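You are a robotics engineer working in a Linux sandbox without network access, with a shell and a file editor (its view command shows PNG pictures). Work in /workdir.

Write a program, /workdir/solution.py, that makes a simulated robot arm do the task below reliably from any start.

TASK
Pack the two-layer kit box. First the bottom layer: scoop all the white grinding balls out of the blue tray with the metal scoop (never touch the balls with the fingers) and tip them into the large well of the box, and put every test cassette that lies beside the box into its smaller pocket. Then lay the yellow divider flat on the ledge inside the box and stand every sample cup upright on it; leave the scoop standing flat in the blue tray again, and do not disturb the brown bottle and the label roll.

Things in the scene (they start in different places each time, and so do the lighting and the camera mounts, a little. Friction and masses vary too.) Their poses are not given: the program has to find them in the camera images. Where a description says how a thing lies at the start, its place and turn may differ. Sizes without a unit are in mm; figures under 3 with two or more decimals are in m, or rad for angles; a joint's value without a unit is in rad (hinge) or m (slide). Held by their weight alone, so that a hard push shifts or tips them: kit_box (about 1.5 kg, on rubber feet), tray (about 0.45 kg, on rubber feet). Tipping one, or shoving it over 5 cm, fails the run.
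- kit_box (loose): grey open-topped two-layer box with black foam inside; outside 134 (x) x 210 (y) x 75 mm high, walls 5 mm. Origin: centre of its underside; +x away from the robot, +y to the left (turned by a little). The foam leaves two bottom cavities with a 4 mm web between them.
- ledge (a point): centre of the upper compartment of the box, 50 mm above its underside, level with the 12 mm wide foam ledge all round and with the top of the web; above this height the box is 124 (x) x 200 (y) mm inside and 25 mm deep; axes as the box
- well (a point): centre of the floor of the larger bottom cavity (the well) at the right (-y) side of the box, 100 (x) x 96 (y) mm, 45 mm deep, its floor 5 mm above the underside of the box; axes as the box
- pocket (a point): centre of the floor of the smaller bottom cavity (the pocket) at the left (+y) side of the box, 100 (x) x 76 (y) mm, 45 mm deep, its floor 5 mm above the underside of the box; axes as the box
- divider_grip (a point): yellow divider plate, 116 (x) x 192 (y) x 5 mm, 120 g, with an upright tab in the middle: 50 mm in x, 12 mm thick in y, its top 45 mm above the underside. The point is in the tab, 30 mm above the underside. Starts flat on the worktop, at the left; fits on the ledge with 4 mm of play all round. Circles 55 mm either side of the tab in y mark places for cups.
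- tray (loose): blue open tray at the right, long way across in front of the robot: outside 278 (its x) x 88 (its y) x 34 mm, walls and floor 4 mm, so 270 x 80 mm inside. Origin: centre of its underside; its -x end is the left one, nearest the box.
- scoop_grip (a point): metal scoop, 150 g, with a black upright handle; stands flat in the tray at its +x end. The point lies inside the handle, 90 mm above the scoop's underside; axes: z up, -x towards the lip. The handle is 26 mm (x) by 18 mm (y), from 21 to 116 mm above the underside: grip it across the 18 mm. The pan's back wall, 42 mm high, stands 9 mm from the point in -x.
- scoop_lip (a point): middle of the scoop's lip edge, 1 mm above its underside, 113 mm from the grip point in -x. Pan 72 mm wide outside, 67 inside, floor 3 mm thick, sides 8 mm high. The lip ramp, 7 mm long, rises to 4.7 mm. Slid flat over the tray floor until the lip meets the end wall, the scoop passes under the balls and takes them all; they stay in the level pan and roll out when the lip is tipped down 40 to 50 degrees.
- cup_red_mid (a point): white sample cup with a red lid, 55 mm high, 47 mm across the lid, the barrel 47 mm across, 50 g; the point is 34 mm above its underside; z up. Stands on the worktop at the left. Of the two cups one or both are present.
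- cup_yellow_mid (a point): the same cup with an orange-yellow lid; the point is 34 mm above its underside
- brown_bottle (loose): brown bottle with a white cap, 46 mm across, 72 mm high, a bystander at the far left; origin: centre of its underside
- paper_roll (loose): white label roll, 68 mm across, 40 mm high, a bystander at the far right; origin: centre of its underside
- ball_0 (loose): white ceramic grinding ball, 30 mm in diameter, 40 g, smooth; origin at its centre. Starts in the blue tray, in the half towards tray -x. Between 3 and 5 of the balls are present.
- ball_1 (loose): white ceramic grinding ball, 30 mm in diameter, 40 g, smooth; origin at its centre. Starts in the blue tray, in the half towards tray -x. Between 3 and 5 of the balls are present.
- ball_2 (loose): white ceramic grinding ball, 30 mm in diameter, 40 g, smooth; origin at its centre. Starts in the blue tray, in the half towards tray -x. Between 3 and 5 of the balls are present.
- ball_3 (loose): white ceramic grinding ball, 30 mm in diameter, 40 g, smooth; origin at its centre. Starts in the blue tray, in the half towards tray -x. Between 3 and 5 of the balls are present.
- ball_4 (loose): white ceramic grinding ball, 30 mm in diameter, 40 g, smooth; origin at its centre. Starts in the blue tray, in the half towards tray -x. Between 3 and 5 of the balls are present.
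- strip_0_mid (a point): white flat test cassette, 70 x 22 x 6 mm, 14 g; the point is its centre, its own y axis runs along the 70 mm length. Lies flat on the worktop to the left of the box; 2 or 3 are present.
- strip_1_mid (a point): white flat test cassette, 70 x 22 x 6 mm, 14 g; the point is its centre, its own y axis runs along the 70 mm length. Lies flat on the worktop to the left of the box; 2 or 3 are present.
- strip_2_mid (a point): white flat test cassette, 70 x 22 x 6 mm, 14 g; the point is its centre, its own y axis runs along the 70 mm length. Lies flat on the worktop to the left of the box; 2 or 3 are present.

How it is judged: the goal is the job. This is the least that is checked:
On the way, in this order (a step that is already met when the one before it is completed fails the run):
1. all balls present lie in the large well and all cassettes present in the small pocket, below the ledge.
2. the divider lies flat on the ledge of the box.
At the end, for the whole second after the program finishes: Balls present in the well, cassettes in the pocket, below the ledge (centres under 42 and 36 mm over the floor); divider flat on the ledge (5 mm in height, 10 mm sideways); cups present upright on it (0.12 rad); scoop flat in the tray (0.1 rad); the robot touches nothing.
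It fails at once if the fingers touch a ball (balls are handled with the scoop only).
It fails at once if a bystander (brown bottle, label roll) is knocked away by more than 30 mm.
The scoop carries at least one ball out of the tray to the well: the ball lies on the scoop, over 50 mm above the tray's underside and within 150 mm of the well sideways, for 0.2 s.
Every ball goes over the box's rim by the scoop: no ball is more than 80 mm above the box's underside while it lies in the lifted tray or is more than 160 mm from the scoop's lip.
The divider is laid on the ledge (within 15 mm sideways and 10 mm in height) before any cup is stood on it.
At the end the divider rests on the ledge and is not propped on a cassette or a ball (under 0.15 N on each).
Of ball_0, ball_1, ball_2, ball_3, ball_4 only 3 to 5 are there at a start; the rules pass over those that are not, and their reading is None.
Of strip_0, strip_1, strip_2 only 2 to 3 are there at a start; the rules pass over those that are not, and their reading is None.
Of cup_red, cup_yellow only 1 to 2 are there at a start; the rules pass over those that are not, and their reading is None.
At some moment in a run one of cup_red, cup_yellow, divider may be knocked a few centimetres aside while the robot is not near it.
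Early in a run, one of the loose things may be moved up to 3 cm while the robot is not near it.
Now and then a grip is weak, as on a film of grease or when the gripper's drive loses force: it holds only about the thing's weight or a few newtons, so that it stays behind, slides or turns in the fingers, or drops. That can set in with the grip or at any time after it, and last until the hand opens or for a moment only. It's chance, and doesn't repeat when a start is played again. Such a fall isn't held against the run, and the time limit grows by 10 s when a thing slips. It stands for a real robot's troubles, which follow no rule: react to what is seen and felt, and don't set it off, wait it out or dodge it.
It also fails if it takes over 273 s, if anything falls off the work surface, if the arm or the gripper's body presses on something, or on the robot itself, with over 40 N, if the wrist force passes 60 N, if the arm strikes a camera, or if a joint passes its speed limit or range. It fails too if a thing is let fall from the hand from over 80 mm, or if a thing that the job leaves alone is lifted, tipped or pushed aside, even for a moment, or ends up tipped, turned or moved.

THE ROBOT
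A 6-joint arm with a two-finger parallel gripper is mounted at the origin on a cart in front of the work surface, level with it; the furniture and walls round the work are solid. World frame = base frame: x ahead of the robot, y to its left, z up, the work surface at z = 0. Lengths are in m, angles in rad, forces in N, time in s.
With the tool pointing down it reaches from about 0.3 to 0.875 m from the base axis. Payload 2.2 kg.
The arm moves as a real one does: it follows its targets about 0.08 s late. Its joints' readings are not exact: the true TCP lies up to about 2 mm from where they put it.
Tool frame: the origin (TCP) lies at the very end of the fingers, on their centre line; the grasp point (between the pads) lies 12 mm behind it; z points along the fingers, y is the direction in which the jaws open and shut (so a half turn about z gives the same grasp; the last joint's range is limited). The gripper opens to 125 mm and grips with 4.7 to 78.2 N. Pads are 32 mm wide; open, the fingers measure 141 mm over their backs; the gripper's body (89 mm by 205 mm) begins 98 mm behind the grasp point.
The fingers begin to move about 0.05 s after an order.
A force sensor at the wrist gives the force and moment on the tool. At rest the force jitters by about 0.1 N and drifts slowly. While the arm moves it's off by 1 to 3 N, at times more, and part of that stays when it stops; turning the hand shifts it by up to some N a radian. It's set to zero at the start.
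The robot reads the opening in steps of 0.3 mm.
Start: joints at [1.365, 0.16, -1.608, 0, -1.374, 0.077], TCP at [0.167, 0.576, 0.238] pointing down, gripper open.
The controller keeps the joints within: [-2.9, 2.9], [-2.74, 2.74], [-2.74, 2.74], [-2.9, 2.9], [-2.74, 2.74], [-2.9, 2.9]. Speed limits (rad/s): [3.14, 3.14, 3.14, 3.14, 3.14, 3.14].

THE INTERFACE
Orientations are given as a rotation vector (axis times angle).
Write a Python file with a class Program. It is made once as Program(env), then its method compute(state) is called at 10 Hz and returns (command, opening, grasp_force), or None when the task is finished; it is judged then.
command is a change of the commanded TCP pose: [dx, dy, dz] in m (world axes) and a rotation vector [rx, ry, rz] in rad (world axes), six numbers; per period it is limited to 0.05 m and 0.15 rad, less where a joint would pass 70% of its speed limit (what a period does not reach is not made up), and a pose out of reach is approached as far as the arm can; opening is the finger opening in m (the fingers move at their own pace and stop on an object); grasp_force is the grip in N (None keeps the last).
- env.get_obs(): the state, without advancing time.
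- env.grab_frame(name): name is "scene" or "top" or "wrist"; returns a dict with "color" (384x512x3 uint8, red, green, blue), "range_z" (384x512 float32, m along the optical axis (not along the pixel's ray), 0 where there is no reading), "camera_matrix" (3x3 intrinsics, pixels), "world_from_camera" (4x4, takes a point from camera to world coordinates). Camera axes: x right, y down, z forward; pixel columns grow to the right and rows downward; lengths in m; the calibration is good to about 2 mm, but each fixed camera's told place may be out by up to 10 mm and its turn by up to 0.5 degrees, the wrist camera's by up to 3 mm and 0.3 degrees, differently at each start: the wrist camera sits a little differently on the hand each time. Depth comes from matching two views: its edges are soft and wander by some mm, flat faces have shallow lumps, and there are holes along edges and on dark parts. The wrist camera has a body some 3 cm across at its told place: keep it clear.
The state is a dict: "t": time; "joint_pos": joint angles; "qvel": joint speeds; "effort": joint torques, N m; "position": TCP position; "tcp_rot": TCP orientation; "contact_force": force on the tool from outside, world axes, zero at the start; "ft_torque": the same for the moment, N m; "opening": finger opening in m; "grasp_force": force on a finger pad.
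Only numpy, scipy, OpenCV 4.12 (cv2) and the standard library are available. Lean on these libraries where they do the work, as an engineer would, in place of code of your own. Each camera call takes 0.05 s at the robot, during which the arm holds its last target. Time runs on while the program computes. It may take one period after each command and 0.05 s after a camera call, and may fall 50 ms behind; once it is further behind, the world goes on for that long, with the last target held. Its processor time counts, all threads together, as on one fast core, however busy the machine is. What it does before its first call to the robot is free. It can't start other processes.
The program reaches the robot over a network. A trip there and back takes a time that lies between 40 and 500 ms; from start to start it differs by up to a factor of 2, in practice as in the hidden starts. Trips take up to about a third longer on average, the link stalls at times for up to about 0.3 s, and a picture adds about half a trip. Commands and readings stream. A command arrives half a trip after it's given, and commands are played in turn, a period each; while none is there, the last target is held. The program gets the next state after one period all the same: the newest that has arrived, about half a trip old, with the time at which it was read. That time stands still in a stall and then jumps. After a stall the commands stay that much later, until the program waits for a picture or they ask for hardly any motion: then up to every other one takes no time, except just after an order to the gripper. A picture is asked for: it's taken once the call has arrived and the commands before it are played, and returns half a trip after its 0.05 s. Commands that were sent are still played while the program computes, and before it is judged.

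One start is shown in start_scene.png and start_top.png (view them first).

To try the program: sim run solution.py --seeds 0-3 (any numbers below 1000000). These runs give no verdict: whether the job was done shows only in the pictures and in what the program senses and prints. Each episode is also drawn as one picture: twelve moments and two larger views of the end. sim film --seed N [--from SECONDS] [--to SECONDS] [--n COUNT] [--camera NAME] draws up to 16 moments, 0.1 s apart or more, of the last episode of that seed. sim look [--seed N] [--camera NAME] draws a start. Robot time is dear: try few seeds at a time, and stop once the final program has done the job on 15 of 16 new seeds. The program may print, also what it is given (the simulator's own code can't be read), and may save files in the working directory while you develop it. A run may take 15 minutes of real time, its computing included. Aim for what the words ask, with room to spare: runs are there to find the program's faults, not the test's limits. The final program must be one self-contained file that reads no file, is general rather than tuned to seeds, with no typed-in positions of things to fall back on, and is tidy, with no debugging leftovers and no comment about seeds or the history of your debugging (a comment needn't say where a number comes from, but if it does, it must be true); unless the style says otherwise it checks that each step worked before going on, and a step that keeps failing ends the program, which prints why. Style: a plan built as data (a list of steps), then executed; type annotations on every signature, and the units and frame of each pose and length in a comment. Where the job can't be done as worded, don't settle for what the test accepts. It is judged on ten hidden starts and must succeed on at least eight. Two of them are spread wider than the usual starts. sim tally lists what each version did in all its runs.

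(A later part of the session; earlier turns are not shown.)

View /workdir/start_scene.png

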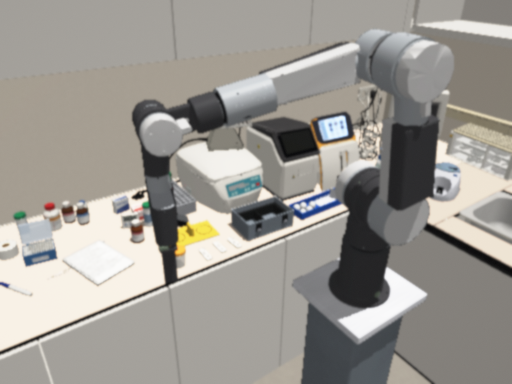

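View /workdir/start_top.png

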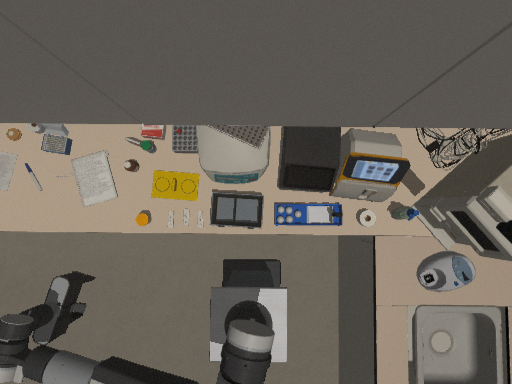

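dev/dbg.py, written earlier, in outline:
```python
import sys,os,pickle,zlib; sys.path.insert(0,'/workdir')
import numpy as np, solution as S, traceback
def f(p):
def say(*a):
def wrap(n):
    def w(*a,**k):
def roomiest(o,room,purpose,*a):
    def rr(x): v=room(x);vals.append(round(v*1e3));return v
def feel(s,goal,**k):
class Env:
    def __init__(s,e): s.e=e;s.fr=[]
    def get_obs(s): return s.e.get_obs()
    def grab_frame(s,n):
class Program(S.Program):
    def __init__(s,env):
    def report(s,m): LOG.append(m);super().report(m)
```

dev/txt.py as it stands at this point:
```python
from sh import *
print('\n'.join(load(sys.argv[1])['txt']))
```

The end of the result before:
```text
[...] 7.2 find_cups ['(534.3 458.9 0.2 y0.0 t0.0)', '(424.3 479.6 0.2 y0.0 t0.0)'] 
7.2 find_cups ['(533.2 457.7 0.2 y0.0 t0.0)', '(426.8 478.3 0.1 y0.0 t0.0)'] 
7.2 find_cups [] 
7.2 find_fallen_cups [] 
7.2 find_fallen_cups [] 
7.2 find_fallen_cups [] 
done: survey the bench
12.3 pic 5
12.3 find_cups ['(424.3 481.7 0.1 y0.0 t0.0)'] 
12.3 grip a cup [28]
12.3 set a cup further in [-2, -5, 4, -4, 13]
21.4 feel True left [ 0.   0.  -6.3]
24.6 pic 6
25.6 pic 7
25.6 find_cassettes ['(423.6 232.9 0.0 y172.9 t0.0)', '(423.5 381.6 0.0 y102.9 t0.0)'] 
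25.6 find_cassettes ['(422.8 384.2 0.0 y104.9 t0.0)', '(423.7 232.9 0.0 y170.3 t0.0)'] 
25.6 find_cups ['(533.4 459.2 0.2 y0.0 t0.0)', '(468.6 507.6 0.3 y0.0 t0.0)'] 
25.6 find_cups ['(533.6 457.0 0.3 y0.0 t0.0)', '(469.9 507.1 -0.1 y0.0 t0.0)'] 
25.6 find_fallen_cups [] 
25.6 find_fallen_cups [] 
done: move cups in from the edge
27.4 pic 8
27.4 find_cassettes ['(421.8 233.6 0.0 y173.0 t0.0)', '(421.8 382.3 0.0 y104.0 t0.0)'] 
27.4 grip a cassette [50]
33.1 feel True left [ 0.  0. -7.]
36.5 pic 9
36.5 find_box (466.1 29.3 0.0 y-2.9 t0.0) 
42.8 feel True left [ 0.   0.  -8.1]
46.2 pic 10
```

```bash
cd /workdir; cat dev/inj.py dev/inj2.py
cat > dev/lean.py <<'E'
import sys; sys.path.insert(0,'/workdir/dev'); sys.path.insert(0,'/workdir')
import dbg, numpy as np, solution as S
_p=S.Packer.place
def place(s,tool,opening):
    if not getattr(s,'did',0) and len(s.cassettes)==0 and abs(s.arm.held.width-0.022)<1e-6 and S.gap(tool,s.box)<0.08:
        s.did=1
        yield from s.arm.follow([S.shifted(S.at_height(tool,0.056),s.box[:3,:3]@(0.021,0,0))],speed=0.05)
        yield from s.arm.settle()
        yield from s.release(opening)
    else: yield from _p(s,tool,opening)
S.Packer.place=place
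class Program(dbg.Program):
    def __init__(s,env):
        super().__init__(env); s.plan=[s.plan[0],s.plan[2]]
E
sim run dev/lean.py --seeds 40,41
```

```text
import sys; sys.path.insert(0,'/workdir/dev')
import dbg, numpy as np, json
class Program(dbg.Program):
    def __init__(s,env):
        super().__init__(env); s.rng=np.random.default_rng()
        s.todo={round(w,3):int(s.rng.integers(a,b+1)) for w,a,b in json.load(open('/workdir/dev/inject.json'))}; s.open=0
    def compute(s,st):
        r=super().compute(st)
        if r is None: return r
        h=s.arm.held
        if h and round(h.width,3) in s.todo and s.arm.target[2,3]>h.tool[2,3]+.07:
            w=round(h.width,3); s.todo[w]-=1
            if s.todo[w]<0:
                del s.todo[w]; s.open=4; s.w=w; print('DROP',w,round(st['t'],1),(s.arm.target[:3,3]*1e3).round())
        if s.open:
            s.open-=1; return r[0],s.w+.006,r[2]
        return r
import sys; sys.path.insert(0,'/workdir/dev')
import inj, numpy as np, json
class Program(inj.Program):
    def __init__(s,env):
        super().__init__(env); s.plan[:]=[s.plan[i] for i in json.load(open('/workdir/dev/steps.json'))]
seed 40: ran (48.5 s, 0.95 s of it while the program computed)
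  peaks (forces smoothed over 0.04 s; joint_speed as a share of its limit): {'wrist_N': 15.93, 'joint_speed': 0.55}
  printed:
       7.0 s  done: survey the bench
      46.7 s  done: put the cassettes into the pocket
    log 169e twist 0.0167 []
    forces>20 []
seed 41: ran (70.32 s, 1.05 s of it while the program computed)
  peaks (forces smoothed over 0.04 s; joint_speed as a share of its limit): {'wrist_N': 16.78, 'joint_speed': 0.36}
  printed:
       7.5 s  done: survey the bench
      63.8 s  put the cassettes into the pocket: the cassette is not in sight
      68.4 s  done: put the cassettes into the pocket
    log 93e7 twist 0.0174 []
    forces>20 []
seed 40 drawn, picture: /workdir/pics/film_67_40.png
seed 41 drawn, picture: /workdir/pics/film_67_41.png
2 run
```

```bash
cd /workdir; python3 dev/txt.py 169e | cut -c1-260 | tail -22; python3 dev/txt.py 93e7 | cut -c1-260; cat dev/sh.py
```

View /workdir/pics/film_67_40.png

```text
26.6 feel True left [ 0.   0.  -7.4]
29.8 pic 7
29.8 find_cassettes ['(441.1 222.8 0.0 y49.7 t0.0)'] 
29.8 grip a cassette [37]
35.3 feel True left [ 0.   0.  -6.9]
38.3 pic 8
38.3 find_box (465.3 11.2 0.0 y-4.9 t0.0) 
43.3 pic 9
44.3 pic 10
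46.7 pic 11
46.7 find_box (465.6 11.3 0.0 y-4.7 t0.0) 
46.7 find_cassettes [] 
46.7 find_cassettes [] 
46.7 find_cassettes [] 
46.7 find_cups [] 
46.7 find_cups ['(469.1 380.5 0.9 y0.0 t0.0)'] 
46.7 find_cups ['(470.1 380.4 0.8 y0.0 t0.0)'] 
46.7 find_fallen_cups [] 
46.7 find_fallen_cups [] 
46.7 find_fallen_cups [] 
46.7 find_leaning_cassettes [] 
done: put the cassettes into the pocket
1.7 pic 0
2.7 pic 1
4.6 pic 2
6.2 pic 3
7.5 pic 4
7.5 find_box (462.4 23.3 0.0 y4.0 t0.0) 
7.5 find_tray (482.1 -283.5 0.0 y-89.2 t0.0) 
7.5 find_divider (591.8 307.0 0.1 y5.3 t0.0) 
7.5 find_cassettes ['(453.5 258.9 0.0 y178.3 t0.0)', '(460.4 372.3 0.0 y138.4 t0.0)', '(453.8 194.8 0.0 y-175.5 t0.0)'] 
7.5 find_cassettes ['(462.0 371.1 0.0 y137.5 t0.0)', '(454.4 258.0 0.0 y178.8 t0.0)', '(454.9 194.9 0.0 y-173.0 t0.0)'] 
7.5 find_cassettes ['(453.5 189.2 0.0 y-174.9 t0.0)', '(462.0 365.9 0.0 y137.7 t0.0)', '(480.9 253.8 0.0 y176.9 t0.0)'] 
7.5 find_cups ['(465.4 448.8 0.0 y0.0 t0.0)'] 
7.5 find_cups ['(467.7 449.5 -0.3 y0.0 t0.0)'] 
7.5 find_cups [] 
7.5 find_fallen_cups [] 
7.5 find_fallen_cups [] 
7.5 find_fallen_cups [] 
done: survey the bench
11.8 pic 5
11.8 find_cassettes ['(480.8 257.8 0.0 y177.6 t0.0)', '(460.6 370.0 0.0 y137.9 t0.0)', '(454.7 193.8 0.0 y-176.0 t0.0)'] 
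11.8 grip a cassette [28]
17.1 feel True left [ 0.   0.  -6.9]
20.0 pic 6
20.0 find_box (462.4 24.5 0.0 y4.0 t0.0) 
25.8 feel True left [ 0.   0.  -6.8]
29.2 pic 7
29.2 find_cassettes ['(460.4 368.9 0.0 y137.7 t0.0)', '(455.3 192.6 0.0 y-174.4 t0.0)'] 
29.2 grip a cassette [35]
34.4 feel True left [ 0.  -0.  -6.9]
37.1 pic 8
37.1 find_box (462.3 24.5 0.0 y4.0 t0.0) 
42.2 feel True left [ 0.   0.  -7.5]
45.9 pic 9
45.9 find_cassettes ['(460.3 372.3 0.0 y140.1 t0.0)'] 
45.9 grip a cassette [23]
50.8 feel True left [ 0.  -0.  -6.2]
54.2 pic 10
54.2 find_box (462.4 24.7 0.0 y4.1 t0.0) 
59.8 feel True left [ 0.   0.  -7.6]
63.2 pic 11
63.2 find_cassettes [] 
put the cassettes into the pocket: the cassette is not in sight
65.0 pic 12
65.9 pic 13
68.4 pic 14
68.4 find_box (461.8 23.1 0.0 y3.9 t0.0) 
68.4 find_cassettes [] 
68.4 find_cassettes [] 
68.4 find_cassettes [] 
68.4 find_cups [] 
68.4 find_cups ['(465.4 449.2 -0.0 y0.0 t0.0)'] 
68.4 find_cups ['(467.2 447.5 -0.3 y0.0 t0.0)'] 
68.4 find_fallen_cups [] 
68.4 find_fallen_cups [] 
68.4 find_fallen_cups [] 
68.4 find_leaning_cassettes [] 
done: put the cassettes into the pocket
import sys,pickle; sys.path.insert(0,'/workdir')
from solution import *
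np.set_printoptions(precision=1,suppress=True,linewidth=200)
def load(n): return pickle.load(open('/workdir/dev/d/r_%s.pkl'%n,'rb'))
def view(D,i):
    f=D['fr'][i][1]; return View(f,f['world_from_camera']@np.linalg.inv(D['told'])@D.get('twist',np.eye(4)),D['mount'])
if __name__=='__main__':
    D=load(sys.argv[1]);T=[]
    for i in map(int,sys.argv[2:]):
        v=view(D,i)
        h=cv2.applyColorMap(np.clip((v.height+.01)/.14*255,0,255).astype('u1'),cv2.COLORMAP_TURBO);h[~v.smooth]//=2;h[~v.clear]=0
        c=v.colour[...,::-1].copy();cv2.putText(c,'%d t=%.1f'%(i,D['fr'][i][0]),(5,375),0,.6,(0,255,255))
        T.append(np.hstack([c,h]))
    if len(T)%2:T.append(T[0]*0)
    cv2.imwrite('/workdir/dev/a.png',np.vstack([np.hstack(T[i:i+2]) for i in range(0,len(T),2)]))
```

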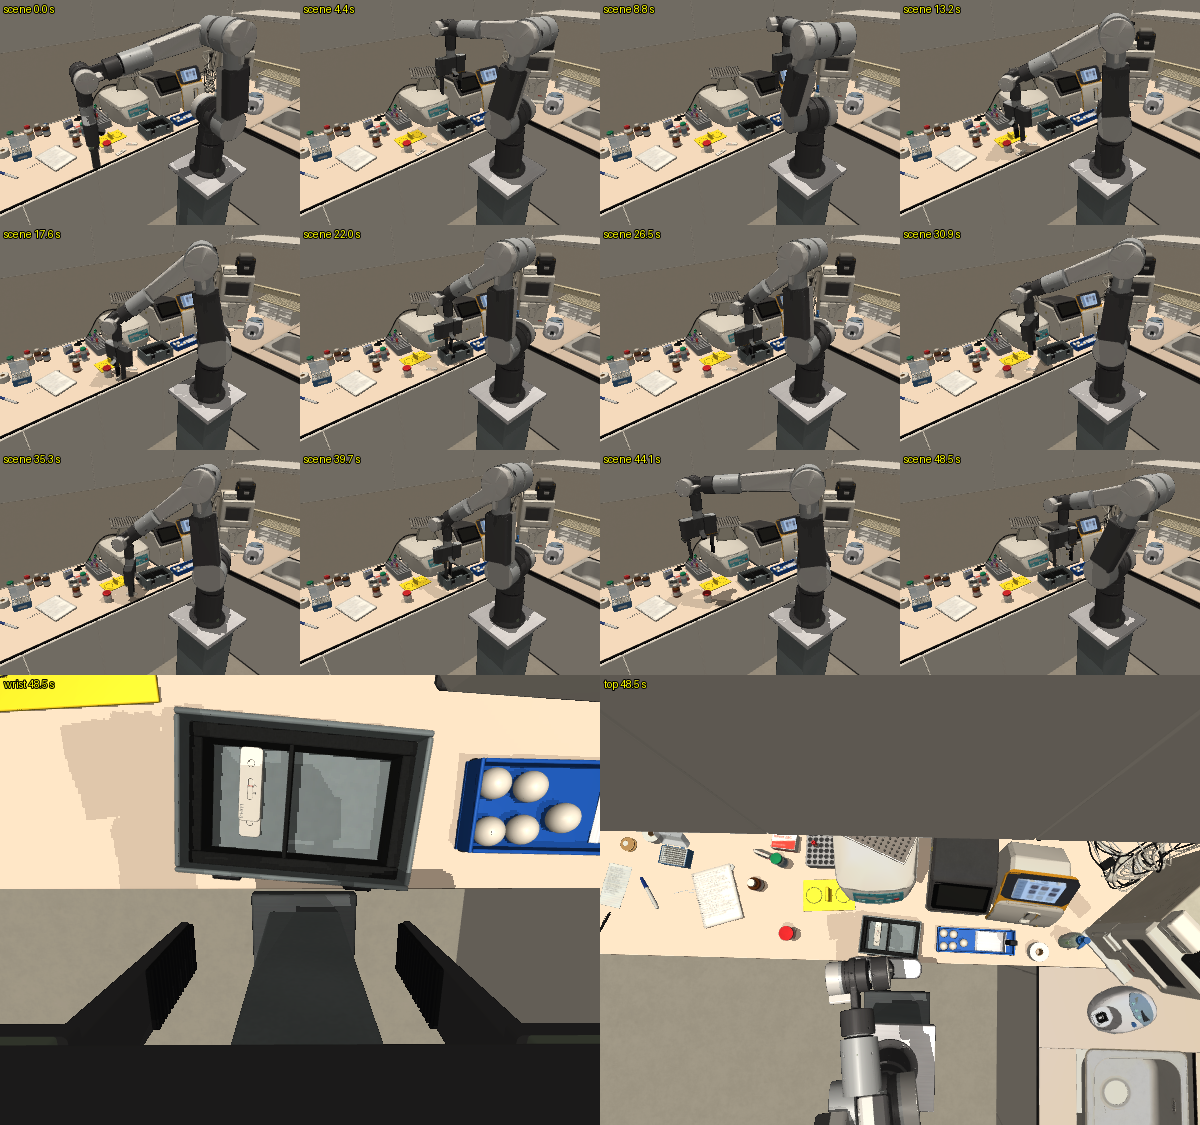

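```bash
cd /workdir; python3 - <<'E'
s=open('dev/lean.py').read()
s=s.replace("S.shifted(S.at_height(tool,0.056),s.box[:3,:3]@(0.021,0,0))],speed=0.05)","S.at_height(tool,0.09),s.box@S.hand_pose((0,0.024,0.09),np.pi/2),s.box@S.hand_pose((0,0.024,0.052),np.pi/2)],speed=0.08)")
open('dev/lean.py','w').write(s)
E
sim run dev/lean.py --seeds 40
```

```text
seed 40: ran (50.49 s, 0.96 s of it while the program computed)
  peaks (forces smoothed over 0.04 s; joint_speed as a share of its limit): {'wrist_N': 13.49, 'joint_speed': 0.58}
  printed:
       7.0 s  done: survey the bench
      48.7 s  done: put the cassettes into the pocket
    log 016c twist 0.0167 []
    forces>20 []
seed 40 drawn, picture: /workdir/pics/film_68_40.png
1 run
```

```bash
cd /workdir; python3 dev/sh.py 016c 8 11
```

View /workdir/dev/a.png

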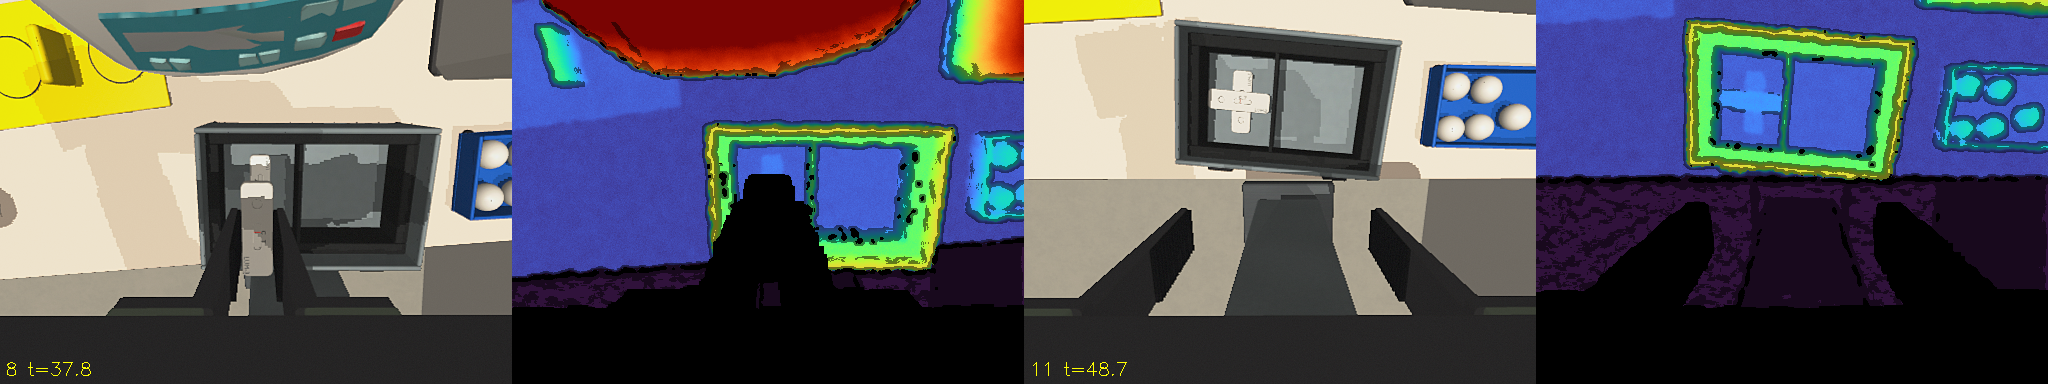

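```bash
cd /workdir; sed -i 's/(0,0.024,0.09),np.pi\/2)/(0.02,0.015,0.09),np.pi\/2)/; s/(0,0.024,0.052),np.pi\/2)/(0.02,0.015,0.051),np.pi\/2)/; s/len(s.cassettes)==0/True/' dev/lean.py; sed -i 's/s.plan=\[s.plan\[0\],s.plan\[2\]\]/s.plan=[s.plan[0],s.plan[2]]/' dev/lean.py; sim run dev/lean.py --seeds 40
```

```text
seed 40: ran (103.33 s, 1.75 s of it while the program computed)
  peaks (forces smoothed over 0.04 s; joint_speed as a share of its limit): {'wrist_N': 19.73, 'joint_speed': 0.54}
  printed:
       7.0 s  done: survey the bench
      22.3 s  put the cassettes into the pocket: the grip has gone weak
      27.4 s  put the cassettes into the pocket: not every cassette lies down in the pocket
      55.5 s  put the cassettes into the pocket: the grip has gone weak
      60.4 s  put the cassettes into the pocket: not every cassette lies down in the pocket
     101.5 s  done: put the cassettes into the pocket
    log a6fa twist 0.0167 []
    forces>20 [(50.8, 20)]
    weak force 38 [18.1, 51.7]
seed 40 drawn, picture: /workdir/pics/film_69_40.png
1 run
```

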